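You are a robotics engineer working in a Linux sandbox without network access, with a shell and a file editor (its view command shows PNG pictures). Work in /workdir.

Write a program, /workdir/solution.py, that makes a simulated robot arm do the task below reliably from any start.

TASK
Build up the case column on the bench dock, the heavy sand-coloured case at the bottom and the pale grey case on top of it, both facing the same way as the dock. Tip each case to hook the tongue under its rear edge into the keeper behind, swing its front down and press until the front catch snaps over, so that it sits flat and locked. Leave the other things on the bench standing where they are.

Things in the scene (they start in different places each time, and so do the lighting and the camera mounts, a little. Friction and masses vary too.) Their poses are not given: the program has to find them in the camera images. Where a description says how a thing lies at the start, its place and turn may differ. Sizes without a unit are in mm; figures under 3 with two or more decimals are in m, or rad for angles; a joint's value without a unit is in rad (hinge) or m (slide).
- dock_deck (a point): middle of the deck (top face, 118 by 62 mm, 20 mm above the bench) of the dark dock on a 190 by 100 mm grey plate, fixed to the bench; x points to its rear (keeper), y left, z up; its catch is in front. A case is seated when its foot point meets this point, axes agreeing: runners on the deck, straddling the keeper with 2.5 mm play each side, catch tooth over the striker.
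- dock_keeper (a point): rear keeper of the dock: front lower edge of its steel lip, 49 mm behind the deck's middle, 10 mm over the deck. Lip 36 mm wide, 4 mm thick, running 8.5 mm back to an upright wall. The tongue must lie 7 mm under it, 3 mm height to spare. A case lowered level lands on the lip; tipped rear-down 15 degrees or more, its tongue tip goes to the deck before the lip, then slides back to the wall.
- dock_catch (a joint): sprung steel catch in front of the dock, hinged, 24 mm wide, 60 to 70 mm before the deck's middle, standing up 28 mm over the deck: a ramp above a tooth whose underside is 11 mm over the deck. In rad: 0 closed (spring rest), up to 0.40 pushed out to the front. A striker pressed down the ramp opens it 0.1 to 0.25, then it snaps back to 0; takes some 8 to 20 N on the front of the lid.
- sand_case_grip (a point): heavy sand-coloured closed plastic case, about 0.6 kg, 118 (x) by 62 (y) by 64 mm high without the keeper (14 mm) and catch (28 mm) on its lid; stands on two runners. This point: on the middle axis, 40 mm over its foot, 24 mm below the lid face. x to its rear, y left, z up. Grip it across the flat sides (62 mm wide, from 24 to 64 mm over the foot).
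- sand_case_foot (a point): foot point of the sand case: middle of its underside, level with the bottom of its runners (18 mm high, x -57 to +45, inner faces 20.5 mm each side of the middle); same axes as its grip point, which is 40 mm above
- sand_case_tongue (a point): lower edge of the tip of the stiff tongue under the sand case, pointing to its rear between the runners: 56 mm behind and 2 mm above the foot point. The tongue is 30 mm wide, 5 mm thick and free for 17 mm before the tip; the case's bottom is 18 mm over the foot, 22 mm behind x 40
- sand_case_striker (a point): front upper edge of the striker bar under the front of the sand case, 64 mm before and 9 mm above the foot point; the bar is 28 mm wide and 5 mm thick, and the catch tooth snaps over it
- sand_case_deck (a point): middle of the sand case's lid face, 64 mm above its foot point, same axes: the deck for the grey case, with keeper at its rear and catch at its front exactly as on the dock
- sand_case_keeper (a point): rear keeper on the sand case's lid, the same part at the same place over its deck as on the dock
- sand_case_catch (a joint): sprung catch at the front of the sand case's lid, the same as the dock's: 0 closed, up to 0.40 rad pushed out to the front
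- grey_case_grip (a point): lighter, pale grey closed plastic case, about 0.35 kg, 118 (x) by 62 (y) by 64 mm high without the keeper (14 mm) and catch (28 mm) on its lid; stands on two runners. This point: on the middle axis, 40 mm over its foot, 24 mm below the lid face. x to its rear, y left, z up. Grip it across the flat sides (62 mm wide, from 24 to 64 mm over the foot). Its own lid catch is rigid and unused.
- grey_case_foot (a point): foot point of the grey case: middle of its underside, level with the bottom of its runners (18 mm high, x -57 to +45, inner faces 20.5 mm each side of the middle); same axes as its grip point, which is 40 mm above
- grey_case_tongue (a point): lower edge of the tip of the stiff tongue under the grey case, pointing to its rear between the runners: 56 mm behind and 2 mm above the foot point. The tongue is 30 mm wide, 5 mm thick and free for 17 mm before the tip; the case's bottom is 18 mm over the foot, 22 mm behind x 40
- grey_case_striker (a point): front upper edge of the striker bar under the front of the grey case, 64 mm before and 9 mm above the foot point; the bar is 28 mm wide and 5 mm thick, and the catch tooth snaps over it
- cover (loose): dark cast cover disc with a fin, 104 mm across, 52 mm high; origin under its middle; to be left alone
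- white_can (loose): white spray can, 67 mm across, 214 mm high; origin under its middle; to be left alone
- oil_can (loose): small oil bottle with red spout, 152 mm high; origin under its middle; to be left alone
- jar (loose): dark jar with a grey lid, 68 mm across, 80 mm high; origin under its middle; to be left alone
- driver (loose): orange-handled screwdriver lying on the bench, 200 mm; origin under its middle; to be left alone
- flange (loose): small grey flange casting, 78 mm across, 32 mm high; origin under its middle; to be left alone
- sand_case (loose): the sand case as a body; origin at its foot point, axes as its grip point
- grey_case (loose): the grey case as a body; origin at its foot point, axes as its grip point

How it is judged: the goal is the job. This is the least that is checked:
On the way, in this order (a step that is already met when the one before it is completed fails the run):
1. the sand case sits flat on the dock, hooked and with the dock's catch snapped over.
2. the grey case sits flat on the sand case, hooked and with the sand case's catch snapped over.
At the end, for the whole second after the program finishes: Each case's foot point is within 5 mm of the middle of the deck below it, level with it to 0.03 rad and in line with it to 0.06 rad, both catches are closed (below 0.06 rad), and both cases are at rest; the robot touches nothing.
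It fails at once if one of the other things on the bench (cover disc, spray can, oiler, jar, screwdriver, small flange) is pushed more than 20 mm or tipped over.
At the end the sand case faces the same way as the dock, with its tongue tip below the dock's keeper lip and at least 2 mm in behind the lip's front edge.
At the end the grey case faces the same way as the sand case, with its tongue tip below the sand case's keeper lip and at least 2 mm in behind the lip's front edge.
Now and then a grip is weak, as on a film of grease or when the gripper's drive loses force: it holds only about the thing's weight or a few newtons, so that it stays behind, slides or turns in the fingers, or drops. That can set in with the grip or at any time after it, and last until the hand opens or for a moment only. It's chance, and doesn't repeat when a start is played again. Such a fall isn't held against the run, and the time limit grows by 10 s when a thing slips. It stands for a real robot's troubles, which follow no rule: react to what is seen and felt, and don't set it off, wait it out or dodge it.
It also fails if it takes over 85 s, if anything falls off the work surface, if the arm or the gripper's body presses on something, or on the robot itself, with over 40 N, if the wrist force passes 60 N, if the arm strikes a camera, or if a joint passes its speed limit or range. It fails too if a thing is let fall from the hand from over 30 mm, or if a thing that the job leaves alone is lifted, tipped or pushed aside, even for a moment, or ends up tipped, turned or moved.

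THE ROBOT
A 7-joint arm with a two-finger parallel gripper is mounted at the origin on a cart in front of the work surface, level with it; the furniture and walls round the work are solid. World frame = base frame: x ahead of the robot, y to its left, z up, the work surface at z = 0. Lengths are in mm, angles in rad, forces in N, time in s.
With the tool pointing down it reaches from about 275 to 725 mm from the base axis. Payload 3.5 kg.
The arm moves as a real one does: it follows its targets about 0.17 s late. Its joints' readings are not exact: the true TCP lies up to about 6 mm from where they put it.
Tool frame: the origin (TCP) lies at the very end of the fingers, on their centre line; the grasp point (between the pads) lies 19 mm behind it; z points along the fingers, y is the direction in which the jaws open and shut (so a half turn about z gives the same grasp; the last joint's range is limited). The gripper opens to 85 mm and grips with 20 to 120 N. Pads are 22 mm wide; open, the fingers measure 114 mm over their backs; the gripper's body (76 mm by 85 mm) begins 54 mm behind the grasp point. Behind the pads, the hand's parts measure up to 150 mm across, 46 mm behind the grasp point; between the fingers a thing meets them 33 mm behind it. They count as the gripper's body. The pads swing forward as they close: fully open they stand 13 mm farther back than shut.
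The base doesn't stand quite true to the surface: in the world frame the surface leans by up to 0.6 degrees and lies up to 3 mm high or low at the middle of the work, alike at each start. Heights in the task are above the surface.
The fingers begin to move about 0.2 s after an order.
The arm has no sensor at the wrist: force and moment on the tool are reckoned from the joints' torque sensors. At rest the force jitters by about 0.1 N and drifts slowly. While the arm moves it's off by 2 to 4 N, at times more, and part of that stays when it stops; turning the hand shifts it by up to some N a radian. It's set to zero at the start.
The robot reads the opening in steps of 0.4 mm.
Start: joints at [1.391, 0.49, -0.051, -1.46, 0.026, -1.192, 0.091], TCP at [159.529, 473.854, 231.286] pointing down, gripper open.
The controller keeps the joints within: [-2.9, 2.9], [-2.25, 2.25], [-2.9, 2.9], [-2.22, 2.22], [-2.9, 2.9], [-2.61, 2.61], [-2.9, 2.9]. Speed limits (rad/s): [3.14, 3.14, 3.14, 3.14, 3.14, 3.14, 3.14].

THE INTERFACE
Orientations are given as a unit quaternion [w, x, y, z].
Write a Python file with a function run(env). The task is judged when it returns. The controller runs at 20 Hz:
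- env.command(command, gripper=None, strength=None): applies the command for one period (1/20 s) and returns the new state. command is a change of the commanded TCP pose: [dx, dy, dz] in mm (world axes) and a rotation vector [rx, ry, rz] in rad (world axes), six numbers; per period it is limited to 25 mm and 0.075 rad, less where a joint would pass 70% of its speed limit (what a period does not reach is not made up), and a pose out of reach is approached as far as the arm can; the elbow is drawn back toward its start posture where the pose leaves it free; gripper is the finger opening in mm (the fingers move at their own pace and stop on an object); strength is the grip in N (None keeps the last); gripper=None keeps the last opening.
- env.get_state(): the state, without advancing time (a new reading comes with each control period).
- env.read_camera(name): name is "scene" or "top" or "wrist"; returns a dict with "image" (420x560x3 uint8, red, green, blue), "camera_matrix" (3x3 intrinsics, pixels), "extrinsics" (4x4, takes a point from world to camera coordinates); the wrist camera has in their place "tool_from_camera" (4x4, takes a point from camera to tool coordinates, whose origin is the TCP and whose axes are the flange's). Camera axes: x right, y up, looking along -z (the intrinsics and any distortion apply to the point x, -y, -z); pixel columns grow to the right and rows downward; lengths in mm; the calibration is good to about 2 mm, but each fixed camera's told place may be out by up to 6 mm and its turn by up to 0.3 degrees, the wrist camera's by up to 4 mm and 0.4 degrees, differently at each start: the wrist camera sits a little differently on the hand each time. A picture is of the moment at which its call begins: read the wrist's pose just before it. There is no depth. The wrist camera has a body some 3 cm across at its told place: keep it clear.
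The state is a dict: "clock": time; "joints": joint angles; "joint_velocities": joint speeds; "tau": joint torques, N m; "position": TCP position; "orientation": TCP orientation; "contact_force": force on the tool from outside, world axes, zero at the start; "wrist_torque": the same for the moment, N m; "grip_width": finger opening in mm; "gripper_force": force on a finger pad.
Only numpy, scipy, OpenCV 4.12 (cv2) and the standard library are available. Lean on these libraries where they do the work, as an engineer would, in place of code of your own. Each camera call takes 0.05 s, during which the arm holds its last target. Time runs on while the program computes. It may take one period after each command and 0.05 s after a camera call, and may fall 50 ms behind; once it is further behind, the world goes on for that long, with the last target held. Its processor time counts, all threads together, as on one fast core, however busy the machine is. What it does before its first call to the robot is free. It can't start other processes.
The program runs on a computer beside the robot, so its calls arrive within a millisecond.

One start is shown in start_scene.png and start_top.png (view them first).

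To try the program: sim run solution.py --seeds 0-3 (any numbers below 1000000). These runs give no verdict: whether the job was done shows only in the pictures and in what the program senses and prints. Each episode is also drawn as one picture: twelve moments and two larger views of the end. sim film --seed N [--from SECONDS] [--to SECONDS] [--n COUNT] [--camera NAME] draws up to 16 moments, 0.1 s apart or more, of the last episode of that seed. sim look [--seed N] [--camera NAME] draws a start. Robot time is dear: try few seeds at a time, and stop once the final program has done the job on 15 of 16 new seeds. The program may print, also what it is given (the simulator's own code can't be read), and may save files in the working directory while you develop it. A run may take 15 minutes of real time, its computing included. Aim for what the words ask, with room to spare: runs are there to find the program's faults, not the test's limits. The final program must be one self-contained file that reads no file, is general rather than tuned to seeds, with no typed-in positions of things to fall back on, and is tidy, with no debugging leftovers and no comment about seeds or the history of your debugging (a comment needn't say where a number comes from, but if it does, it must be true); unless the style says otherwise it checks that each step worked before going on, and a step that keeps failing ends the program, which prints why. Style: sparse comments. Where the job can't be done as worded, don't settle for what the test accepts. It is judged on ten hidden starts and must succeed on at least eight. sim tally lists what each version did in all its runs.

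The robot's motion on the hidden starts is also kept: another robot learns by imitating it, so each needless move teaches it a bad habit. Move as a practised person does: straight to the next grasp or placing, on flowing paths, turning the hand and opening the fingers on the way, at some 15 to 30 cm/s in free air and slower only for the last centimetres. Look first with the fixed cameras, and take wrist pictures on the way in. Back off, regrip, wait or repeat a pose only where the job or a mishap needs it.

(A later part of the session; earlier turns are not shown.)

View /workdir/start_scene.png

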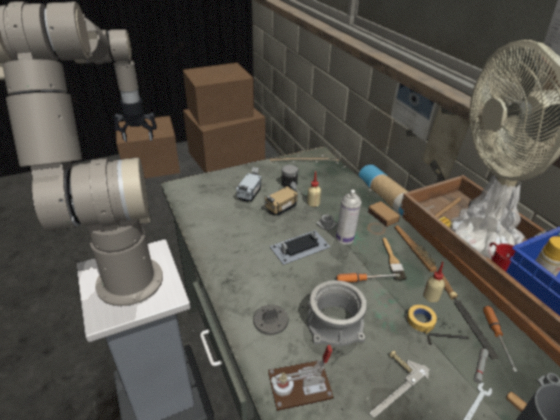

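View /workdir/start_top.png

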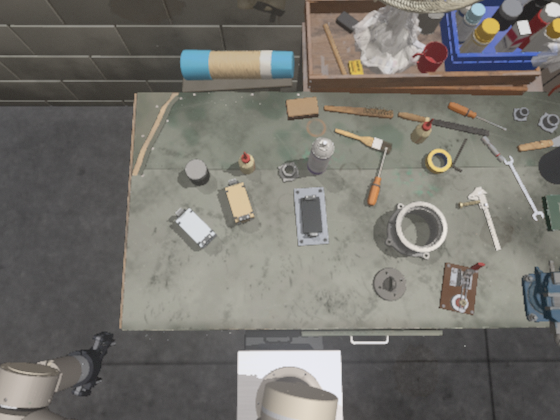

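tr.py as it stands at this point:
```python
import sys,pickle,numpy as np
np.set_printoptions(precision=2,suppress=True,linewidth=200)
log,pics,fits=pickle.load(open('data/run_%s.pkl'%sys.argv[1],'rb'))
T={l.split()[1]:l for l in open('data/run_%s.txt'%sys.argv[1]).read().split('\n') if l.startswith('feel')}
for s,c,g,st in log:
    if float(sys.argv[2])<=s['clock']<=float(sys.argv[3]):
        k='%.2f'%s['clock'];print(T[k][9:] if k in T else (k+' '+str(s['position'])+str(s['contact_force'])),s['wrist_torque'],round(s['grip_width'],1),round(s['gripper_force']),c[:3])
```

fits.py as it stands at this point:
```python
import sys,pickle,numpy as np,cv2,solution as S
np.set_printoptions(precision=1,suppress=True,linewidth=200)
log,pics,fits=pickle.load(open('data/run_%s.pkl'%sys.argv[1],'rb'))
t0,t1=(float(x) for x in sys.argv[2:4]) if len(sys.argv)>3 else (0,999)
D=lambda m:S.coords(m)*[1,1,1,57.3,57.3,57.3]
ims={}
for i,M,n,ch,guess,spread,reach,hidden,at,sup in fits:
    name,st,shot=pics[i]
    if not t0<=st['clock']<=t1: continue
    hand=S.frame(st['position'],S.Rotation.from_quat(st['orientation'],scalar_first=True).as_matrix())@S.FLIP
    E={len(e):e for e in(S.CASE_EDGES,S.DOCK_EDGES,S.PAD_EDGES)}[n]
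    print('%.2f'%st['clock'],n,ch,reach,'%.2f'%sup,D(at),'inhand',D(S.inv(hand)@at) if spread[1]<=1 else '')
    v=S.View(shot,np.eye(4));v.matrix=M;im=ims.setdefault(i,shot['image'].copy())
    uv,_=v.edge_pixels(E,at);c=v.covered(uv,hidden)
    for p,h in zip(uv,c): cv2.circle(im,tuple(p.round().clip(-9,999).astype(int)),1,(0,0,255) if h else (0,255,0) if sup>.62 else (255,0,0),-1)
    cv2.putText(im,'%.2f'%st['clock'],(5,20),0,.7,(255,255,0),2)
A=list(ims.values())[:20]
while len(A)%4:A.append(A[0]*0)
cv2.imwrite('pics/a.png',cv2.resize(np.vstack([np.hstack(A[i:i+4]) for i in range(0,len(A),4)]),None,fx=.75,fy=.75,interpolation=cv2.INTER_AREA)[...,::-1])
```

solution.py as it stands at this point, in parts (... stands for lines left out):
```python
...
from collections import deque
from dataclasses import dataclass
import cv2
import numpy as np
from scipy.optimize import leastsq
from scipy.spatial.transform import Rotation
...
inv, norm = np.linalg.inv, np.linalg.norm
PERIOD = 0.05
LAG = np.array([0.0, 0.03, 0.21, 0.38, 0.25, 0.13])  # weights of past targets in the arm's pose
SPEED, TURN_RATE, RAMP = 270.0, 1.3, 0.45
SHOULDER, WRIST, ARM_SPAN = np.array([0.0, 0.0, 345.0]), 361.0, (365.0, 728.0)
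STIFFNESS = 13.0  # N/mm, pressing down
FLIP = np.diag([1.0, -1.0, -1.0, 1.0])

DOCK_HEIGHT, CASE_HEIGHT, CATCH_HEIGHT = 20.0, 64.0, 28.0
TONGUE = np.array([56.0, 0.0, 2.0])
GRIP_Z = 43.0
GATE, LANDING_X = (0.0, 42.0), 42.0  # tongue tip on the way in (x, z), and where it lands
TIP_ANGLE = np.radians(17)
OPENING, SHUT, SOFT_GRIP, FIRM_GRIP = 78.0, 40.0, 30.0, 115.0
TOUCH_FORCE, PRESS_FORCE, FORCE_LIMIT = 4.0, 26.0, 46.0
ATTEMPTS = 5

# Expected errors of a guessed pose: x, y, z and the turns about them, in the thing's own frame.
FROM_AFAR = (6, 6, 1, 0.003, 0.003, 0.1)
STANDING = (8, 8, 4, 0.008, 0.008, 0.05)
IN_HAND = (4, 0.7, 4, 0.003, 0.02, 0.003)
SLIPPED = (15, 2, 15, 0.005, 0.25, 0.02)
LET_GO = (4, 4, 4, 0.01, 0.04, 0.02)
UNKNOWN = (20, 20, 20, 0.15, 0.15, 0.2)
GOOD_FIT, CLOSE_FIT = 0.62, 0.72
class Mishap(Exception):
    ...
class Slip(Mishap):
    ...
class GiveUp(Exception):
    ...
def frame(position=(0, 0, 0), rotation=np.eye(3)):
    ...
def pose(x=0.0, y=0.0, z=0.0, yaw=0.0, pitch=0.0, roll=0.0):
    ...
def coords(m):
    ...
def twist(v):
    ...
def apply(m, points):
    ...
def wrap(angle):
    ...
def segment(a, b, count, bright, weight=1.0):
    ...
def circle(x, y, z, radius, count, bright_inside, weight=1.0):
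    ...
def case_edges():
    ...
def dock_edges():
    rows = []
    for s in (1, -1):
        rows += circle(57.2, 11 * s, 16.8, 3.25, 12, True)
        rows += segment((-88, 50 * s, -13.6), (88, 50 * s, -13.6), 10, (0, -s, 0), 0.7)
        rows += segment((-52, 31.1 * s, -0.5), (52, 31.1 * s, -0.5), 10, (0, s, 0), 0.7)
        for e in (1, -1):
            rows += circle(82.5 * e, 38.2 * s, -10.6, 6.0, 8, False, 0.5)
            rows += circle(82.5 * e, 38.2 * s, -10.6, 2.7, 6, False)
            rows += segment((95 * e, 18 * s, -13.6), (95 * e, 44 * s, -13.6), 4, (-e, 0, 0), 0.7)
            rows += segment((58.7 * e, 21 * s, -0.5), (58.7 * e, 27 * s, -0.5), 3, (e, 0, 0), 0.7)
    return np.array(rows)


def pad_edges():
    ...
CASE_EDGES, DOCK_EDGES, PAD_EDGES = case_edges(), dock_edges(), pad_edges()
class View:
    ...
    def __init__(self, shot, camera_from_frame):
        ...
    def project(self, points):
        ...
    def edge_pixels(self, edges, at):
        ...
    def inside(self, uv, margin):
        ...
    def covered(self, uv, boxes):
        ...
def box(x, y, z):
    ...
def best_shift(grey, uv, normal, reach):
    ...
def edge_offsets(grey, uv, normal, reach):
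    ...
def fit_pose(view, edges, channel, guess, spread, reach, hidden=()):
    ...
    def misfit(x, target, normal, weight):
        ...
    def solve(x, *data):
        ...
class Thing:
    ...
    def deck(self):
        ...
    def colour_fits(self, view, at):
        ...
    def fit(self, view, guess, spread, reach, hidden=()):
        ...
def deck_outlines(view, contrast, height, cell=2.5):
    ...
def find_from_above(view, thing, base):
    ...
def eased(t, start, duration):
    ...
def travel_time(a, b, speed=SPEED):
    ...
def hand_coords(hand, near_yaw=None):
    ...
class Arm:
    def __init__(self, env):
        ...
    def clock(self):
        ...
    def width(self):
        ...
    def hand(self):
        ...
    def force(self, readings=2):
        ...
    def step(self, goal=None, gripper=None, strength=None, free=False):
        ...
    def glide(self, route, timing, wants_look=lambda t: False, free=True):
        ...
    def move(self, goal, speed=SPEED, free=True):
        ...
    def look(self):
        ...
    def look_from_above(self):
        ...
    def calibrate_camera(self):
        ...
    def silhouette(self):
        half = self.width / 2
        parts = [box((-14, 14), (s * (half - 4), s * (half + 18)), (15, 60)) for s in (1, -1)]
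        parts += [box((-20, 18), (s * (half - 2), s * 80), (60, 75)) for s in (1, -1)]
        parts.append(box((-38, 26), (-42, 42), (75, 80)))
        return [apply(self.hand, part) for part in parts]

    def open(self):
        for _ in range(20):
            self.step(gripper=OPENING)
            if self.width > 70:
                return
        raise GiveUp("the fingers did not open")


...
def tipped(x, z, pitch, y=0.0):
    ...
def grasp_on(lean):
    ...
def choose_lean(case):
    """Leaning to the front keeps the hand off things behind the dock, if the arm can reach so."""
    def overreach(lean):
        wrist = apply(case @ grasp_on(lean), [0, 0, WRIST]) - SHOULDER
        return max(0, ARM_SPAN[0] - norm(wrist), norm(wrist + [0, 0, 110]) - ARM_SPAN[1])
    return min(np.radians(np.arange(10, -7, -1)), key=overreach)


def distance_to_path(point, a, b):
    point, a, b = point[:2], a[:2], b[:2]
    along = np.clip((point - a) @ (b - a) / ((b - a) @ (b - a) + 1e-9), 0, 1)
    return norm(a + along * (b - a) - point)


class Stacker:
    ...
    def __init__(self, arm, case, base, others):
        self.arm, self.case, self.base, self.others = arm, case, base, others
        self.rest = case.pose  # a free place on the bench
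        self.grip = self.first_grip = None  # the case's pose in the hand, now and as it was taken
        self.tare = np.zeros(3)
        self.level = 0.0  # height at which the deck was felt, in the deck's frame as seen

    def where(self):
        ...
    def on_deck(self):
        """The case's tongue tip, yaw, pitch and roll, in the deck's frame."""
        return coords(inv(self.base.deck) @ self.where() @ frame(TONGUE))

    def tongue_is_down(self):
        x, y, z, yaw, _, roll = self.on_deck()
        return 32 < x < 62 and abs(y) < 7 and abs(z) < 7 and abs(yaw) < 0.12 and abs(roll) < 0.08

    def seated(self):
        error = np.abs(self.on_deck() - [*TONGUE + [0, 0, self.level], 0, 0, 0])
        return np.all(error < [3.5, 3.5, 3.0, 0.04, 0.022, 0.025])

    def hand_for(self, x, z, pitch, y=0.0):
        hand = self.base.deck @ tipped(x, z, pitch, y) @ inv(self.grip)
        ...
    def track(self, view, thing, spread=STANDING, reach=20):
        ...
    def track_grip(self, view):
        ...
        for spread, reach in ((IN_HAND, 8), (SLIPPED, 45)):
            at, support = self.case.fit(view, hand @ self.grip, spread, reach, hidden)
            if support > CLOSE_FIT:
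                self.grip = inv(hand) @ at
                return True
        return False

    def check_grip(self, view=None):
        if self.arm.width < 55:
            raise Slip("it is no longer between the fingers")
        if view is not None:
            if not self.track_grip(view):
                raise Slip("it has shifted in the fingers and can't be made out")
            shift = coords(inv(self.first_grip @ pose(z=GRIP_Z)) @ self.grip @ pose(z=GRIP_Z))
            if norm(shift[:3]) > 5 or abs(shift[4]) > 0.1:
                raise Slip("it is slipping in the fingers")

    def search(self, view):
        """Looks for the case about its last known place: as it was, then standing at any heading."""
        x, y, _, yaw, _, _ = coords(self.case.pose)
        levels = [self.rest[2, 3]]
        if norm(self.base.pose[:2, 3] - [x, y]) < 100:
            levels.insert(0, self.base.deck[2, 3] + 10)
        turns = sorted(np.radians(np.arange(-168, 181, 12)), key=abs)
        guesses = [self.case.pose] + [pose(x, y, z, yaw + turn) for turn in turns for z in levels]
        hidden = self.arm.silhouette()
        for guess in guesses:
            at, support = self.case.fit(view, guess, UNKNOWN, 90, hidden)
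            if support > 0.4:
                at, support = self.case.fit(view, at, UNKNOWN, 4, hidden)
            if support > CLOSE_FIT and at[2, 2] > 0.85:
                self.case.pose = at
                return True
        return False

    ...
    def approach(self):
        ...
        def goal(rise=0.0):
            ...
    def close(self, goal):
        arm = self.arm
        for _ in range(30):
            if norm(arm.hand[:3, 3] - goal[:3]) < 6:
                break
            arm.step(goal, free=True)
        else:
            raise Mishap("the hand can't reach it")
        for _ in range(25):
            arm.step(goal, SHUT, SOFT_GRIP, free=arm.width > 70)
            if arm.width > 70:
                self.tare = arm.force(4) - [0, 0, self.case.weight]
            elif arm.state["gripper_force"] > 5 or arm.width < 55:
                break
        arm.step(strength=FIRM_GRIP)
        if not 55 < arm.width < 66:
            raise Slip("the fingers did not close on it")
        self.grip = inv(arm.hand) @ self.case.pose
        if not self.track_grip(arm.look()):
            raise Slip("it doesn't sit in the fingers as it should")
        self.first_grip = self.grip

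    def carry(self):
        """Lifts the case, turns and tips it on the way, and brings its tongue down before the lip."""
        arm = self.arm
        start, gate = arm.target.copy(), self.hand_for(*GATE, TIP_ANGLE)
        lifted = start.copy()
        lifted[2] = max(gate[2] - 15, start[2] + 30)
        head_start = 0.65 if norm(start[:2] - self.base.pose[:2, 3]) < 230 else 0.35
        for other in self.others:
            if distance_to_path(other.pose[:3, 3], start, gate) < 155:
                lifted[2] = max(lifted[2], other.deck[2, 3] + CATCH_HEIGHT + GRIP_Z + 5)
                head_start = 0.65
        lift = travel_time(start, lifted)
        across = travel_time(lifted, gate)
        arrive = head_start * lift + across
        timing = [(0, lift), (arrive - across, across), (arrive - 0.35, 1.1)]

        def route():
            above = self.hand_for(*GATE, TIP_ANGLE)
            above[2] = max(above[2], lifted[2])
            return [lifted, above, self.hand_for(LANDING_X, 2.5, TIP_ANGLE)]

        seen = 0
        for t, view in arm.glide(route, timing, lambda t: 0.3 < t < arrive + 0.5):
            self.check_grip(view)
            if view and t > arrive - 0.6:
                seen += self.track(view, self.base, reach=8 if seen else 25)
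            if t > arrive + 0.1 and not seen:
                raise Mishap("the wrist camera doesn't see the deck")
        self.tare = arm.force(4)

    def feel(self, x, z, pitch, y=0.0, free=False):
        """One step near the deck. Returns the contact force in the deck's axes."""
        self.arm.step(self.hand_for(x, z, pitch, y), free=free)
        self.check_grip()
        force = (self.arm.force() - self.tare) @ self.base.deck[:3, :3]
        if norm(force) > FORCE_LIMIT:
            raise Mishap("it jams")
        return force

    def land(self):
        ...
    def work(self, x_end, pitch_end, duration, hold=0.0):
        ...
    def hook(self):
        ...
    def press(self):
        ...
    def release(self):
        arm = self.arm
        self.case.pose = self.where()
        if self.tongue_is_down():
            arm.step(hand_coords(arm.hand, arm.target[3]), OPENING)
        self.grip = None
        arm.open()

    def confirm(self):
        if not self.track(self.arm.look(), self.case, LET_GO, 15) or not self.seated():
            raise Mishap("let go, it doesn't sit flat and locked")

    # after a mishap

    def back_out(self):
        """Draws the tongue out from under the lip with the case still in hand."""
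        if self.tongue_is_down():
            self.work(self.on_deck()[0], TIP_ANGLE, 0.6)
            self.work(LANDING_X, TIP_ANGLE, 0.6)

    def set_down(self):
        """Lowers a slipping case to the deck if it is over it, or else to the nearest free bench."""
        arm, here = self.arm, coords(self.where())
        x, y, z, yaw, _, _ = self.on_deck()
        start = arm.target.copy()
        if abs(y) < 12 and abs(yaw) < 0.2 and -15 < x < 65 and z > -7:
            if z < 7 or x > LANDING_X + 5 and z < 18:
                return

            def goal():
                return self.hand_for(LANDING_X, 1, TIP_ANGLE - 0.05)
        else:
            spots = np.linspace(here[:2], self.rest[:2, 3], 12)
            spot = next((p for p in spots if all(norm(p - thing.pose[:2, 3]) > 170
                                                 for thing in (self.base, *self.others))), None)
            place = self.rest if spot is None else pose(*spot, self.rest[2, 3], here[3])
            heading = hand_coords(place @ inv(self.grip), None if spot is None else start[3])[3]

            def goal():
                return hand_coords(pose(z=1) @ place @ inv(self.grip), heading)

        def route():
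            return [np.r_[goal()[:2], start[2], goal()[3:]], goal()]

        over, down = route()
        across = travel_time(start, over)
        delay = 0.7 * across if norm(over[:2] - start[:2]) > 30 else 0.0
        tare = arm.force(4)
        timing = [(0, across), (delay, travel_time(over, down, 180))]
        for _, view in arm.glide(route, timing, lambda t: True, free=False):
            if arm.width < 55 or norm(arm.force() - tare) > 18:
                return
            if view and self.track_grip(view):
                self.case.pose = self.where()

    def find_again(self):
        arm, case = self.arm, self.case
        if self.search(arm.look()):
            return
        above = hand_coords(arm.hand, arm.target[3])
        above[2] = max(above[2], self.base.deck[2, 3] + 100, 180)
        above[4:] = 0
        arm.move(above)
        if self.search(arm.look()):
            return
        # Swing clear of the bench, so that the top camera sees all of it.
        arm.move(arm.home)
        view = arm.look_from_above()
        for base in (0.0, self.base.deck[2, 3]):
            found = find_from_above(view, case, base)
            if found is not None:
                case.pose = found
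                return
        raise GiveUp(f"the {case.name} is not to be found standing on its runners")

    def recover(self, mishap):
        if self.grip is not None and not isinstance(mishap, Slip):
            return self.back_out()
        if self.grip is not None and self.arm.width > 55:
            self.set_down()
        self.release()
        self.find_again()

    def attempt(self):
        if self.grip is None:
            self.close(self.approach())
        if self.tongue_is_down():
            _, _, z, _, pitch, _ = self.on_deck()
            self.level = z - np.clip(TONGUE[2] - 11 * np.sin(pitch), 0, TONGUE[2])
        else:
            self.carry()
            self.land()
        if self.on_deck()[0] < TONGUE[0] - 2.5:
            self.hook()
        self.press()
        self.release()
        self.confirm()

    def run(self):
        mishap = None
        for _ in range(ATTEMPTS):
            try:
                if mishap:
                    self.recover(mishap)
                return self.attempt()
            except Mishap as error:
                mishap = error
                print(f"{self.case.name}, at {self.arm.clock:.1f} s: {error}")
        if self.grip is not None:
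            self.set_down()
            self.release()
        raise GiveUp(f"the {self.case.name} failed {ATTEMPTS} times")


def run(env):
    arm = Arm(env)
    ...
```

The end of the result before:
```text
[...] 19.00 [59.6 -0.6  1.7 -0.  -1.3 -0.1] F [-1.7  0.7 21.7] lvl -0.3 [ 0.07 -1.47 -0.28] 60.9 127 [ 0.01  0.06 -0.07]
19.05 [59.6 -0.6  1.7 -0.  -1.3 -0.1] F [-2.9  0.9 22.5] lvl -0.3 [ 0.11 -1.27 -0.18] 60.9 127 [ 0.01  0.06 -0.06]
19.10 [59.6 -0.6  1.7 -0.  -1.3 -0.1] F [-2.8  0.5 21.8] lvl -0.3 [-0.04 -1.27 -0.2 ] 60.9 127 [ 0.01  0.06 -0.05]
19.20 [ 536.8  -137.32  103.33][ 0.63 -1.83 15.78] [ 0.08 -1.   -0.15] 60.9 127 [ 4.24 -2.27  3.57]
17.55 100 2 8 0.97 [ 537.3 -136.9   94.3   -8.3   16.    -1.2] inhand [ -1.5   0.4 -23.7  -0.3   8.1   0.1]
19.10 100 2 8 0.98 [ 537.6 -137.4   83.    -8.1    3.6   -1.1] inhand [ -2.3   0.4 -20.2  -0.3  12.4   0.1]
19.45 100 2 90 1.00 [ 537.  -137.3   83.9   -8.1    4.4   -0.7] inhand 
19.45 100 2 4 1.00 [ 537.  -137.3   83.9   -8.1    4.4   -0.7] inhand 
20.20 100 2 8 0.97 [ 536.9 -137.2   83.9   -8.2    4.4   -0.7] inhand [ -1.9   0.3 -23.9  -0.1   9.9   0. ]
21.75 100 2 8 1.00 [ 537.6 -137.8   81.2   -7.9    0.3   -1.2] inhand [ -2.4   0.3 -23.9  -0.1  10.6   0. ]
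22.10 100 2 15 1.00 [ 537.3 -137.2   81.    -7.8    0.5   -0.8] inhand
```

```bash
cd /workdir; cat > rp.py <<'E'
import sys,pickle,numpy as np,solution as S,glob
np.set_printoptions(precision=2,suppress=True,linewidth=200)
D=lambda m:S.coords(m)*[1,1,1,57.3,57.3,57.3]
def dock(rx,rz,pz,bz,dz):
    E=S.DOCK_EDGES.copy();z=E[:,2].copy()
    E[z==16.8,0]+=rx-57.2;E[z==16.8,2]=rz;E[z==-13.6,2]=pz;E[z==-10.6,2]=bz;E[z==-.5,2]=dz;return E
for key in ('189773','191616','190761'):
    log,pics,fits=pickle.load(open('data/run_%s.pkl'%key,'rb'))
    sand=[f for f in fits if f[6]==15 and f[3]==0] or [fits[-1]]
    for par in((57.2,16.8,-13.6,-10.6,-.5),(57.6,16.4,-14.3,-11.3,-1.2),(56.7,16.4,-14.3,-11.3,-1.2)):
        at=None;out=[]
        for i,M,n,ch,guess,spread,reach,hidden,_,sup in fits:
            if n==148 and reach>3:
                v=S.View(pics[i][2],np.eye(4));v.matrix=M
                a,s=S.fit_pose(v,dock(*par),ch,guess if at is None else at,spread,reach,hidden)
                if s>.62: at=a;out.append('%.2f/%.2f'%(D(at)[4],s))
        print(key,par,D(S.inv(at)@sand[0][8]),out)
E
python3 rp.py
```

```text
189773 (57.2, 16.8, -13.6, -10.6, -0.5) [ 2.   -0.44  0.3  -0.03 -0.59  0.02] ['0.64/0.79', '0.94/0.88', '0.85/0.82', '0.70/0.85', '1.33/0.78']
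189773 (57.6, 16.4, -14.3, -11.3, -1.2) [ 2.19 -0.4  -0.22 -0.01 -0.08  0.13] ['0.41/0.78', '0.57/0.88', '0.54/0.85', '0.53/0.85', '0.81/0.78']
189773 (56.7, 16.4, -14.3, -11.3, -1.2) [ 1.63 -0.32 -0.55 -0.15 -0.99  0.05] ['0.89/0.73', '1.37/0.85', '1.15/0.82', '0.90/0.91', '1.72/0.77']
191616 (57.2, 16.8, -13.6, -10.6, -0.5) [ 1.42 -0.37  1.53  0.11  0.03 -0.12] ['-0.08/0.82', '-0.19/0.82', '-0.28/0.83', '0.60/0.77']
191616 (57.6, 16.4, -14.3, -11.3, -1.2) [ 1.71 -0.25  0.72  0.02  0.13 -0.02] ['0.07/0.63', '0.14/0.89', '0.12/0.82', '0.11/0.83', '0.50/0.86']
191616 (56.7, 16.4, -14.3, -11.3, -1.2) [ 0.78 -0.68  1.69  0.4   0.45 -0.15] ['0.07/0.63', '0.12/0.90', '-0.14/0.87', '-0.32/0.89', '0.18/0.63']
190761 (57.2, 16.8, -13.6, -10.6, -0.5) [ 2.39 -1.39 -0.98 -0.17 -0.66  0.01] ['0.56/0.83', '0.85/0.87', '0.84/0.88', '0.98/0.89', '1.56/0.92', '1.48/0.89']
190761 (57.6, 16.4, -14.3, -11.3, -1.2) [ 2.52 -1.37 -0.81 -0.19 -0.04  0.02] ['0.23/0.82', '0.41/0.90', '0.45/0.87', '0.62/0.90', '0.93/0.92', '0.86/0.89']
190761 (56.7, 16.4, -14.3, -11.3, -1.2) [ 2.29 -1.41 -2.49 -0.16 -1.24  0.01] ['0.76/0.73', '1.28/0.83', '1.12/0.87', '1.04/0.80', '2.16/0.89', '2.06/0.89']
```

```bash
cd /workdir; python3 - <<'E'
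s=open('solution.py').read()
def rep(a,b,n=1):
    global s
    assert s.count(a)>=1,a
    s=s.replace(a,b)
def between(a,b,new):
    global s
    i=s.index(a);j=s.index(b,i);s=s[:i]+new+s[j:]
rep("circle(57.2, 11 * s, 16.8","circle(57.6, 11 * s, 16.4");rep("-13.6","-14.3");rep("-10.6","-11.3");rep("* s, -0.5)","* s, -1.2)")
rep("TOUCH_FORCE, PRESS_FORCE, FORCE_LIMIT = 4.0, 26.0, 46.0","TOUCH_FORCE, PRESS_FORCE, EASE_FORCE, JAM_FORCE = 4.0, 17.0, 30.0, 46.0")
rep('''    def open(self):''','''    def relax(self, lift=0.0, **fingers):
        """Takes the load off by making the present pose the target."""
        self.step(hand_coords(pose(z=lift) @ self.hand, self.target[3]), **fingers)

    def open(self):''')
rep('''        self.grip = self.first_grip = None  # the case's pose in the hand, now and as it was taken
''','''        self.grip = self.first_grip = None  # the case's pose in the hand, now and as it was taken
        self.weak_steps = self.creeps = 0
''')
between('    def check_grip(','    def search(','''    def grip_is_weak(self):
        return self.arm.state["gripper_force"] < 0.9 * FIRM_GRIP

    def check_grip(self, view=None):
        if self.arm.width < 55:
            raise Slip("it is no longer between the fingers")
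        if view is not None:
            before = self.grip
            if not self.track_grip(view):
                raise Slip("it has shifted in the fingers and can't be made out")
            self.creeps = self.creeps + 1 if separation(before, self.grip) > 1.5 else 0
            if self.creeps > 1 or separation(self.first_grip, self.grip) > 10:
                raise Slip("it is slipping in the fingers")
        self.weak_steps = self.weak_steps + 1 if self.grip_is_weak() else 0
        if self.weak_steps > 6:
            raise Slip("the grip has gone weak")

''')
rep('''def distance_to_path(''','''def separation(a, b):
    """How far the ends of a case's middle axis move from one pose to another."""
    ends = [[-60, 0, GRIP_Z], [60, 0, GRIP_Z]]
    return norm(apply(a, ends) - apply(b, ends), axis=1).max()


def tongue_height(pitch):
    """Below some 10 degrees a case stands on its runners' heels, with its tongue off the deck."""
    return np.clip(TONGUE[2] - 11 * np.sin(pitch), 0, TONGUE[2])


def distance_to_path(''')
between('        for _ in range(25):\n            arm.step(goal, SHUT','    def carry(','''        self.tare = arm.force(3) - [0, 0, self.case.weight]
        if norm(self.case.pose[:2, 3] - self.base.pose[:2, 3]) > 150:
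            self.rest = self.case.pose
        for _ in range(25):
            arm.step(goal, SHUT, SOFT_GRIP)
            if arm.width < 66 and arm.state["gripper_force"] > 5 or arm.width < 55:
                break
        arm.relax(lift=0.7, strength=FIRM_GRIP)  # the pads push down as they tighten
        self.grip = self.first_grip = inv(arm.hand) @ self.case.pose
        self.weak_steps = self.creeps = 0
        if not (55 < arm.width < 66 and self.track_grip(arm.look())):
            self.grip = None
            raise Slip("the fingers did not close on it as they should")
        self.first_grip = self.grip

    def draw_clear(self):
        """Eases a case that lies askew on the deck out from between keeper and catch."""
        x, y, z, _, pitch, _ = self.on_deck()
        if not (20 < x < 80 and abs(y) < 35 and z < 25):
            return
        arm, start = self.arm, self.arm.target.copy()
        shift = (min(0, LANDING_X - x), 0, 3) if z < 9 else (5 * (pitch < 0), 0, 15)
        goal = start + np.r_[self.base.deck[:3, :3] @ shift, 0, 0, 0]
        for _ in arm.glide(lambda: [goal], [(0, 0.9)], free=False):
            if norm(arm.force() - self.tare) > 22:
                arm.relax()
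                raise Slip("it is caught on the deck")

''')
between('        self.arm.step(self.hand_for(x, z, pitch, y), free=free)','    def land(','''        arm = self.arm
        arm.step(self.hand_for(x, z, pitch, y), free=free)
        self.check_grip(arm.look() if self.weak_steps and not self.grip_is_weak() else None)
        force = (arm.force() - self.tare) @ self.base.deck[:3, :3]
        if norm(force) > JAM_FORCE or force[2] < -12:
            arm.relax()
            raise Mishap("it jams")
        return force

''')
between('    def work(','    def confirm(','''    def work(self, x_end, pitch_end, duration, hold=0.0, push=TOUCH_FORCE):
        """Slides and swings the case with its rear on the deck, pushing more as it comes flat."""
        x0, y0, _, _, pitch0, _ = self.on_deck()
        sink = side = 0.0
        for t in np.arange(PERIOD, duration + hold + 1e-6, PERIOD):
            s = eased(t, 0, duration)
            pitch = pitch0 + s * (pitch_end - pitch0)
            wanted = np.interp(pitch, (0.06, 0.17), (push, TOUCH_FORCE)) * min(1, t / 0.3)
            force = self.feel(x0 + s * (x_end - x0) - 0.05 * wanted,
                              self.level + tongue_height(pitch) - wanted / STIFFNESS - sink,
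                              pitch, (1 - s) * y0 - side)
            sink += 0.01 * (wanted - force[2]) - 0.025 * max(0, force[2] - EASE_FORCE)
            sink = min(sink, 2.5)
            side = np.clip(side + 0.1 * s * self.on_deck()[1], -2, 2)
            if force[2] > EASE_FORCE and self.front_height() < 0.5:
                break
        self.check_grip(self.arm.look())
        return force

    def hook(self):
        x, _, _, _, pitch, _ = self.on_deck()
        if 0.05 < pitch < TIP_ANGLE - 0.06:
            self.work(x, TIP_ANGLE, 0.8)
        self.work(TONGUE[0], TIP_ANGLE if pitch > 0.05 else pitch, 0.65, hold=0.05)
        x, _, z, *_ = self.on_deck()
        if x < TONGUE[0] - 3.5 or z > self.level + 4:
            raise Mishap("the tongue did not go under the lip")

    def press(self):
        for push, past_flat in ((PRESS_FORCE, 0.008), (EASE_FORCE, 0.016)):
            duration = 0.55 + 2.2 * max(0, self.on_deck()[4])
            force = self.work(TONGUE[0], -past_flat, duration, 0.25, push)
            if force[2] > 10 and self.front_height() < 1.2:
                return
        raise Slip("its front did not go down past the catch")

    def release(self):
        if self.grip is not None:
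            self.case.pose = self.where()
            if self.tongue_is_down():
                self.arm.relax(gripper=OPENING)
        self.grip = None
        self.arm.open()

''')
rep('''    def seated(self):''','''    def front_height(self):
        _, _, z, _, pitch, _ = self.on_deck()
        return z - self.level - TONGUE[2] + 120 * np.sin(pitch)

    def seated(self):''')
between('    def back_out(','    def set_down(','''    def back_out(self):
        """Draws the tongue out from under the lip with the case still in hand."""
        if self.tongue_is_down():
            self.work(min(self.on_deck()[0], TONGUE[0]), TIP_ANGLE, 0.8)
            self.work(LANDING_X, TIP_ANGLE, 0.7)

''')
rep("> 170\n","> 180\n")
between('    def find_again(','    def run(self)','''    def find_again(self):
        arm, case = self.arm, self.case
        above = hand_coords(arm.hand, arm.target[3])
        above[2] = max(above[2], self.base.deck[2, 3] + 100, 180)
        above[4:] = 0
        for lookout in (None, above):
            if lookout is not None:
                arm.move(lookout)
            if self.search(arm.look()):
                return self.follow_to_rest()
        # Swing clear of the bench, so that the top camera sees all of it.
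        arm.move(arm.home)
        view = arm.look_from_above()
        for base in (0.0, self.base.deck[2, 3]):
            found = find_from_above(view, case, base)
            if found is not None:
                case.pose = found
                return
        raise GiveUp(f"the {case.name} is not to be found standing on its runners")

    def follow_to_rest(self):
        for _ in range(12):
            before = self.case.pose
            self.arm.step()
            seen = self.track(self.arm.look(), self.case, UNKNOWN, 40)
            if seen and separation(before, self.case.pose) < 1:
                return
        raise Mishap("it does not come to rest in view")

    def recover(self, mishap):
        if self.grip is not None:
            may_be_latched = self.tongue_is_down() and self.front_height() < 6
            if not isinstance(mishap, Slip) and not may_be_latched:
                return self.back_out()
            if self.arm.width > 55:
                self.set_down()
        self.release()
        self.find_again()

    def attempt(self):
        if self.grip is None:
            self.close(self.approach())
        if self.tongue_is_down():
            _, _, z, _, pitch, _ = self.on_deck()
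            self.level = z - tongue_height(pitch)
        else:
            self.draw_clear()
            self.carry()
            self.land()
        if self.on_deck()[0] < TONGUE[0] - 2.5:
            self.hook()
        self.press()
        self.release()
        self.confirm()

''')
open('solution.py','w').write(s)
E
sim run dev.py --seeds 6-9 | grep -v drawn
```

```text
seed 6: ran (22.35 s)
  peaks (forces smoothed over 0.04 s; joint_speed as a share of its limit): {'wrist_N': 25.75, 'joint_speed': 0.33}
  printed:
    close    2.90 [-74.7 515.1 -22.7 -18.7   0.1  -0.7] F [-3.   2.1 15.2] lvl 0.0 grip [ -4.4   0.2 -25.6   0.1  10.4  -0. ] q [ 1.19  0.94 -0.33 -1.57  0.14 -0.64  1.28]
    land     7.25 [44.1 -0.3  0.5  0.  16.8 -0. ] F [-1.8  1.6 10.1] lvl 0.5
    hook     7.95 [55.6  0.3  0.7  0.  16.8  0. ] F [-1.8  0.5  4.5] lvl 0.5
    press    9.40 [56.2 -1.   2.2  0.   0.4 -0.1] F [-4.  -1.3 34. ] lvl 0.5
    confirm  9.75 [56.7 -1.   2.2  0.1  0.2 -0. ] F [ 0.4 -0.9  8.9] lvl 0.5
    close    13.60 [-33.6 410.7 -82.9 140.    0.7   0.2] F [-0.7 -0.2 13.3] lvl 0.0 grip [ -2.4   0.7 -24.6  -0.1  10.    0.3] q [ 0.16  0.81  0.34 -1.56 -0.12 -0.88 -1.88]
    land     17.65 [42.1 -1.  -0.5 -0.1 17.  -0.1] F [-2.7  1.9  7.9] lvl -0.5
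    hook     18.35 [54.9 -0.2 -0.1 -0.1 16.8 -0. ] F [-2.3 -1.1  5.3] lvl -0.5
    press    19.80 [55.7 -0.9  1.6 -0.1 -0.1 -0.1] F [-3.3  1.8 27. ] lvl -0.5
    confirm  20.15 [55.5 -1.   1.4 -0.  -0.   0.5] F [0.9 1.3 5.9] lvl -0.5
    both cases are latched
    log 188263
seed 7: ran (24.8 s)
  peaks (forces smoothed over 0.04 s; joint_speed as a share of its limit): {'wrist_N': 21.47, 'joint_speed': 0.28}
  printed:
    close    2.90 [ 66.7 328.4 -23.5  -9.9   0.6  -1. ] F [-6.1  3.1 35.4] lvl 0.0 grip [ -3.7   0.4 -25.3   0.1  10.4   0. ] q [ 1.    0.88 -0.28 -1.68  0.17 -0.51  0.65]
    sand case, at 3.3 s: it has shifted in the fingers and can't be made out
    set_down 3.50 [ 67.7 326.3  17.5 -10.    0.5  -0.7] F [ 0.3 -1.3  6.7] lvl 0.0
    find_again 4.05 [ 64.6 325.9 -23.7 -10.    0.6  -0.9] F [-0.3  0.5  4.2] lvl 0.0
    close    5.20 [ 65.5 326.6 -23.5 -10.    0.5  -0.9] F [-6.   2.4 29.9] lvl 0.0 grip [ -2.8   0.4 -24.9  -0.   10.   -0. ] q [ 0.97  0.85 -0.24 -1.71  0.11 -0.49  0.69]
    land     8.45 [42.5 -0.3  0.1  0.  17.  -0. ] F [-0.8 -0.6  6.2] lvl 0.1
    hook     9.15 [55.2 -0.   0.3 -0.  17.   0. ] F [-2.1  0.2  6.8] lvl 0.1
    press    10.65 [56.6 -0.8  1.8  0.1 -0.1 -0. ] F [-2.6  0.3 26.1] lvl 0.1
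    confirm  11.00 [56.5 -0.6  1.8  0.1 -0.   0.1] F [1.5 1.4 4.9] lvl 0.1
    close    14.05 [238.2 205.4 -79.2  -6.6  -0.1  -0.1] F [-2.4  1.3 17. ] lvl 0.0 grip [ -3.4   0.5 -24.4  -0.   10.3  -0. ] q [ 0.49  0.97 -0.07 -1.32 -0.02 -0.7   0.37]
    grey case, at 14.7 s: the grip has gone weak
    set_down 14.70 [231.8 203.  -26.2  -6.5   1.5  -0.2] F [0.5 1.1 2.8] lvl 0.0
    find_again 15.30 [228.8 204.3 -80.   -6.7  -0.1  -0.2] F [ 1.3 -0.8  3.8] lvl 0.0
    close    16.90 [229.8 204.8 -79.4  -6.7  -0.2  -0.2] F [-1.2  0.3  7.6] lvl 0.0 grip [ -3.6   0.5 -25.6   0.1  10.2   0. ] q [ 0.49  0.94 -0.05 -1.37 -0.05 -0.68  0.4 ]
    land     20.10 [43.4 -0.4  0.2 -0.  16.9 -0. ] F [0.8 0.2 5.5] lvl 0.2
    hook     20.80 [55.6  0.1  0.3  0.  16.7  0. ] F [-0.6 -0.2  8.2] lvl 0.2
    press    22.25 [56.7 -0.2  2.1  0.  -0.  -0. ] F [-1.9  2.7 22.7] lvl 0.2
    confirm  22.60 [56.7 -0.1  1.9  0.2 -0.1  0.2] F [0.4 0.2 5.2] lvl 0.2
    both cases are latched
    log 186170
seed 8: ran (1.4 s)
  peaks (forces smoothed over 0.04 s; joint_speed as a share of its limit): {'wrist_N': 0.18, 'joint_speed': 0.0}
  printed:
    stopped: the top camera doesn't show the sand case
    log 194246
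seed 9: ran (20.3 s)
  peaks (forces smoothed over 0.04 s; joint_speed as a share of its limit): {'wrist_N': 23.13, 'joint_speed': 0.41}
  printed:
    close    3.20 [ 53.2 350.8 -23.6 -51.1  -0.4  -0.8] F [2.5 2.1 5.9] lvl 0.0 grip [ -4.4   0.2 -24.8   0.1  10.1  -0.1] q [ 0.89  1.13 -0.19 -1.02 -0.02 -1.    1.55]
    land     7.00 [42.7 -0.3  0.4  0.1 17.  -0. ] F [-3.8 -0.2  7.5] lvl 0.4
    hook     7.70 [55.6  0.9  0.5  0.1 16.8  0. ] F [-2.4  0.3 11.3] lvl 0.4
    press    9.15 [56.8 -0.3  2.3  0.  -0.1  0. ] F [ 0.2  1.2 15.3] lvl 0.4
    confirm  9.50 [56.1 -0.1  2.3  0.1 -0.1  0.1] F [ 0.7 -1.6  7.9] lvl 0.4
    close    12.30 [137.  213.3 -81.2  15.6  -0.   -0.2] F [-2.2  3.  20.8] lvl 0.0 grip [ -3.4   0.4 -24.1  -0.   10.4   0.1] q [ 0.36  0.92  0.04 -1.38 -0.06 -0.67 -0.01]
    land     15.60 [43.2 -0.3  0.2  0.  16.9 -0. ] F [-0.1  0.7  6.5] lvl 0.2
    hook     16.30 [55.3 -0.   0.3 -0.  16.8 -0. ] F [-3.8 -0.4  6.6] lvl 0.2
    press    17.75 [56.9 -0.3  2.2  0.  -0.3 -0.1] F [-2.6  0.6 20.3] lvl 0.2
    confirm  18.10 [57.  -0.3  2.3  0.1 -0.2 -0. ] F [-0.3  0.3  4.6] lvl 0.2
    both cases are latched
    log 187873
4 run
```

```bash
cd /workdir; cat > t2.py <<'E'
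import pickle,glob,numpy as np,cv2,solution as S
np.set_printoptions(precision=2,suppress=True,linewidth=200)
log,pics,fits=pickle.load(open('data/run_194246.pkl','rb'));c=pics[1][2];v=S.View(c,c['extrinsics'])
r,_,b=cv2.split(v.image.astype(np.float32));print(np.array(S.deck_outlines(v,r-b,64)),[(f[2],f[9]) for f in fits])
f=cv2.warpPerspective(r-b,v.matrix@np.array([[2.5, 0, 150], [0, 2.5, -500], [0, 0, 64], [0, 0, 1]]),(280,480),flags=cv2.INTER_LINEAR|cv2.WARP_INVERSE_MAP)
print(np.percentile(f,[50,99.9]));cv2.imwrite('pics/b.png',cv2.resize(np.clip(f*2,0,255),None,fx=2,fy=2).T)
E
python3 t2.py; python3 tr.py 186170 2.5 4.1;python3 tr.py 186170 13.9 15.3; python3 fits.py 186170 14 16;python3 fits.py 186170 2.8 4.5
```

View /workdir/pics/a.png

View /workdir/pics/b.png

```text
[[420.61 217.29   2.61]] [(48, np.float64(0.8260869565217391)), (148, np.float64(0.9372759856630825)), (148, np.float64(0.7634408602150538))]
[ 16.62 116.5 ]
2.50 [422.53 302.92  23.52][-0.14 -0.91  2.21] [ 0.02  0.01 -0.05] 77.9 0 [-0.08 -0.02 -0.37]
2.55 [422.72 302.96  22.66][-1.27  0.06  0.43] [0.04 0.27 0.05] 77.9 0 [-0.06 -0.03 -0.35]
2.60 [422.89 303.04  22.18][-1.67 -1.08  0.81] [-0.08  0.29  0.01] 77.9 0 [0. 0. 0.]
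2.65 [422.9  303.05  21.71][-0.61 -0.13  1.28] [0.04 0.14 0.02] 77.9 0 [0. 0. 0.]
2.70 [422.74 302.9   21.17][ 0.67 -1.05  2.27] [-0.01 -0.06 -0.1 ] 77.9 0 [0. 0. 0.]
2.75 [422.57 302.75  20.76][ 0.52 -0.51  2.02] [ 0.05 -0.02 -0.06] 72.2 0 [0. 0. 0.]
2.80 [422.44 302.58  20.39][ 0.06 -0.14  2.39] [ 0.09  0.01 -0.01] 65.4 0 [0. 0. 0.]
2.85 [422.74 302.73  20.44][ 3.43 -0.34 -1.34] [ 0.06 -0.23 -0.11] 61.6 35 [0. 0. 0.]
2.90 [423.12 302.91  20.62][-6.15  1.58 30.95] [0.68 0.47 0.  ] 60.9 129 [0.93 0.14 2.09]
3.00 [423.25 302.86  20.68][ 1.52 -0.26  0.89] [ 0.28 -0.16 -0.1 ] 60.9 126 [0.   0.   0.19]
3.05 [422.89 302.32  20.72][ 0.65 -0.9  -3.49] [-0.12  0.19 -0.11] 61.2 93 [-0.18 -0.03  1.08]
3.10 [422.56 301.61  20.72][-0.66 -1.39 -5.32] [-0.16  0.45 -0.04] 61.6 45 [-0.05  0.06  3.1 ]
3.15 [422.63 301.67  21.4 ][ 0.2  -2.15 -5.08] [-0.25  0.33 -0.12] 61.6 40 [0.03 0.13 5.47]
3.20 [422.53 301.87  23.1 ][ 0.23 -1.02 -2.88] [-0.02  0.16 -0.08] 61.6 38 [0.02 0.06 7.63]
3.25 [422.1  301.63  26.22][ 0.15 -0.87 -4.45] [-0.01  0.28 -0.07] 61.6 34 [ 0.03 -0.33  9.2 ]
3.30 [421.34 301.16  30.98][-0.   -1.52 -2.22] [ 0.02  0.15 -0.1 ] 61.6 28 [ 0.13 -2.76 14.74]
3.40 [421.08 300.75  47.46][-1.84 -1.59 -0.98] [-0.08  0.34 -0.07] 61.2 28 [-0.17  0.1  -0.42]
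3.50 [424.41 300.98  61.52][ 0.23 -2.75  2.2 ] [-0.27  0.1  -0.17] 51.4 0 [-0.76  0.43 -2.68]
3.55 [424.61 301.33  63.28][-1.96 -1.4   0.84] [-0.16  0.38  0.  ] 43.8 0 [0. 0. 0.]
3.60 [424.45 301.41  63.02][-2.34 -0.67  1.06] [-0.08  0.37  0.03] 40.1 0 [0. 0. 0.]
3.65 [423.71 300.25  61.83][-1.57 -1.69  0.75] [-0.13  0.26 -0.04] 40.1 0 [0. 0. 0.]
3.70 [423.08 299.19  61.07][-1.07 -3.18 -0.08] [-0.28  0.21 -0.13] 40.1 1 [0. 0. 0.]
3.75 [422.54 299.16  60.59][-0.86 -3.   -0.98] [-0.38  0.34 -0.15] 45.7 0 [0. 0. 0.]
3.80 [421.91 299.49  59.96][ 0.26 -3.77 -1.99] [-0.49  0.27 -0.28] 53.3 0 [0. 0. 0.]
3.85 [421.8  300.04  59.94][-0.18 -1.75 -0.37] [-0.2   0.21 -0.12] 60.5 0 [0. 0. 0.]
3.90 [421.8  300.54  60.1 ][-0.47 -0.6   0.38] [-0.07  0.21 -0.03] 67.7 0 [0. 0. 0.]
3.95 [421.85 300.65  60.23][-0.55 -1.55  0.93] [-0.14  0.17 -0.09] 74.5 0 [0. 0. 0.]
4.05 [422.07 300.45  60.47][-0.41 -1.02 -0.33] [-0.11  0.24 -0.04] 77.9 0 [0. 0. 0.]
13.90 [611.81 208.35  18.82][-1.3  -1.98  0.6 ] [-0.18  0.24 -0.06] 72.2 0 [0. 0. 0.]
13.95 [611.72 208.34  18.61][-0.99 -2.4   0.11] [-0.25  0.26 -0.1 ] 65.4 0 [0. 0. 0.]
14.00 [612.02 208.43  18.82][ 1.4  -0.57 -2.11] [-0.07  0.06 -0.03] 61.6 36 [0. 0. 0.]
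14.05 [612.28 208.48  18.94][-2.92 -0.61 13.75] [ 0.05  0.47 -0.1 ] 60.9 127 [0.94 0.25 1.28]
14.15 [612.45 208.48  18.95][-2.77 -2.3  10.36] [-0.08  0.54 -0.14] 60.9 126 [0.   0.   0.14]
14.20 [612.5  208.48  18.95][-2.99 -2.36  7.9 ] [-0.1   0.58 -0.1 ] 60.9 126 [-0.17 -0.03  0.88]
14.25 [612.53 208.47  18.9 ][-2.6  -2.66  5.34] [-0.33  0.33 -0.13] 60.9 126 [-0.1  -0.02  2.45]
14.30 [612.19 208.44  18.7 ][-2.02 -1.93  2.25] [-0.25  0.19 -0.08] 61.6 58 [-0.05 -0.    4.53]
14.35 [611.38 208.35  19.02][-0.56 -2.81 -5.03] [-0.33  0.39 -0.16] 61.6 47 [0.01 0.   6.86]
14.40 [610.3  208.04  21.  ][ 0.06 -1.99 -3.97] [-0.19  0.22 -0.15] 61.6 45 [0.04 0.01 9.14]
14.45 [609.79 207.77  25.39][ 0.02 -2.74 -6.18] [-0.37  0.36 -0.18] 61.6 43 [-0.04 -0.11 17.27]
14.55 [609.06 206.94  41.87][-1.49 -2.71 -4.61] [-0.37  0.48 -0.14] 61.6 28 [-1.12 -1.63 19.92]
14.60 [610.89 207.4   52.97][ 0.26 -0.23 -2.2 ] [-0.12  0.3  -0.  ] 61.2 19 [-1.95 -2.82 13.67]
14.65 [610.13 206.99  63.29][-0.6  -2.17 -1.13] [-0.24  0.22 -0.12] 55.6 0 [-3.23 -4.63 13.33]
14.70 [608.9  205.67  75.97][-0.03 -0.86 -0.37] [-0.11  0.16 -0.08] 48.0 0 [ 0.32  0.66 -0.3 ]
14.80 [609.4  201.29 100.99][ 0.24 -2.47  3.96] [-0.21  0.05 -0.11] 40.1 0 [0. 0. 0.]
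14.85 [609.59 200.49 106.62][ 0.32 -3.64  1.35] [-0.43  0.16 -0.21] 40.1 0 [0. 0. 0.]
14.90 [608.64 200.41 107.9 ][ 0.12 -2.47 -0.04] [-0.33  0.2  -0.17] 40.1 0 [0. 0. 0.]
14.95 [607.56 200.59 107.34][ 0.35 -2.05 -0.93] [-0.29  0.2  -0.13] 40.1 0 [0. 0. 0.]
15.00 [606.66 200.73 106.59][-1.31 -1.8  -0.11] [-0.21  0.29 -0.08] 45.7 0 [0. 0. 0.]
15.05 [606.34 200.64 106.52][-0.46 -1.21  1.04] [-0.11  0.15 -0.06] 53.3 0 [0. 0. 0.]
15.10 [606.21 200.33 106.38][ 0.34 -1.73  1.41] [-0.14  0.03 -0.12] 60.5 0 [0. 0. 0.]
15.15 [605.96 200.02 105.99][ 0.51 -1.47  0.24] [-0.15  0.08 -0.11] 67.7 0 [0. 0. 0.]
15.20 [605.8  199.87 105.83][-0.04 -2.54 -0.22] [-0.29  0.17 -0.17] 74.5 0 [0. 0. 0.]
15.30 [605.92 199.91 106.36][ 0.76 -2.79  0.59] [-0.29  0.04 -0.22] 77.9 0 [0. 0. 0.]
14.05 100 2 8 0.99 [612.9 208.7  -5.7   5.4   0.9  -0.8] inhand [ -3.4   0.5 -24.4  -0.   10.3  -0. ]
14.45 100 2 8 0.98 [609.  207.7  -1.5   5.4   2.4  -0.9] inhand [ -5.1   0.4 -26.4   0.   11.5  -0. ]
15.20 100 2 90 0.15 [599.9 211.4  50.8   8.1   1.8   5.2] inhand 
15.20 100 2 90 0.97 [604.  205.8  -6.3   5.3   0.9  -0.8] inhand 
15.20 100 2 4 0.98 [604.  205.8  -6.3   5.3   0.9  -0.8] inhand 
15.30 100 2 40 0.98 [604.  205.8  -6.3   5.3   0.8  -0.9] inhand 
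15.40 100 2 25 0.98 [604.2 205.6  -6.2   5.3   0.8  -1. ] inhand 
15.65 100 2 8 0.95 [604.2 205.7  -6.3   5.3   0.7  -1. ] inhand 
15.90 100 2 8 0.99 [604.  205.8  -6.4   5.3   0.8  -0.9] inhand 
2.90 100 0 8 0.97 [423.8 302.9  -5.    2.1   0.6  -1. ] inhand [ -3.7   0.4 -25.3   0.1  10.4   0. ]
3.30 100 0 8 0.51 [422.5 300.6  -4.    2.    0.5  -1.2] inhand [ -4.7   0.1 -34.7   0.   10.1  -0. ]
3.30 100 0 45 0.46 [424.5 299.9  -1.8   1.9  -1.1  -1.2] inhand 
3.40 100 0 8 0.16 [422.5 302.8  20.4   2.3   0.8  -1.3] inhand [ -3.1   2.5 -26.9   0.2  10.4  -0.1]
3.40 100 0 45 0.29 [390.3 295.4  55.5   2.9  29.4  -0.9] inhand 
3.95 100 0 90 0.16 [420.  280.8  40.9   0.9  -0.3 -10.6] inhand 
3.95 100 0 90 0.93 [422.  300.4  -5.2   2.    0.8  -0.8] inhand 
3.95 100 0 4 0.93 [422.  300.4  -5.2   2.    0.8  -0.8] inhand 
4.05 100 0 40 0.93 [422.3 300.2  -5.1   2.    0.6  -0.9] inhand 
[ WARN:0@0.300] global loadsave.cpp:1063 imwrite_ Unsupported depth image for selected encoder is fallbacked to CV_8U.
```

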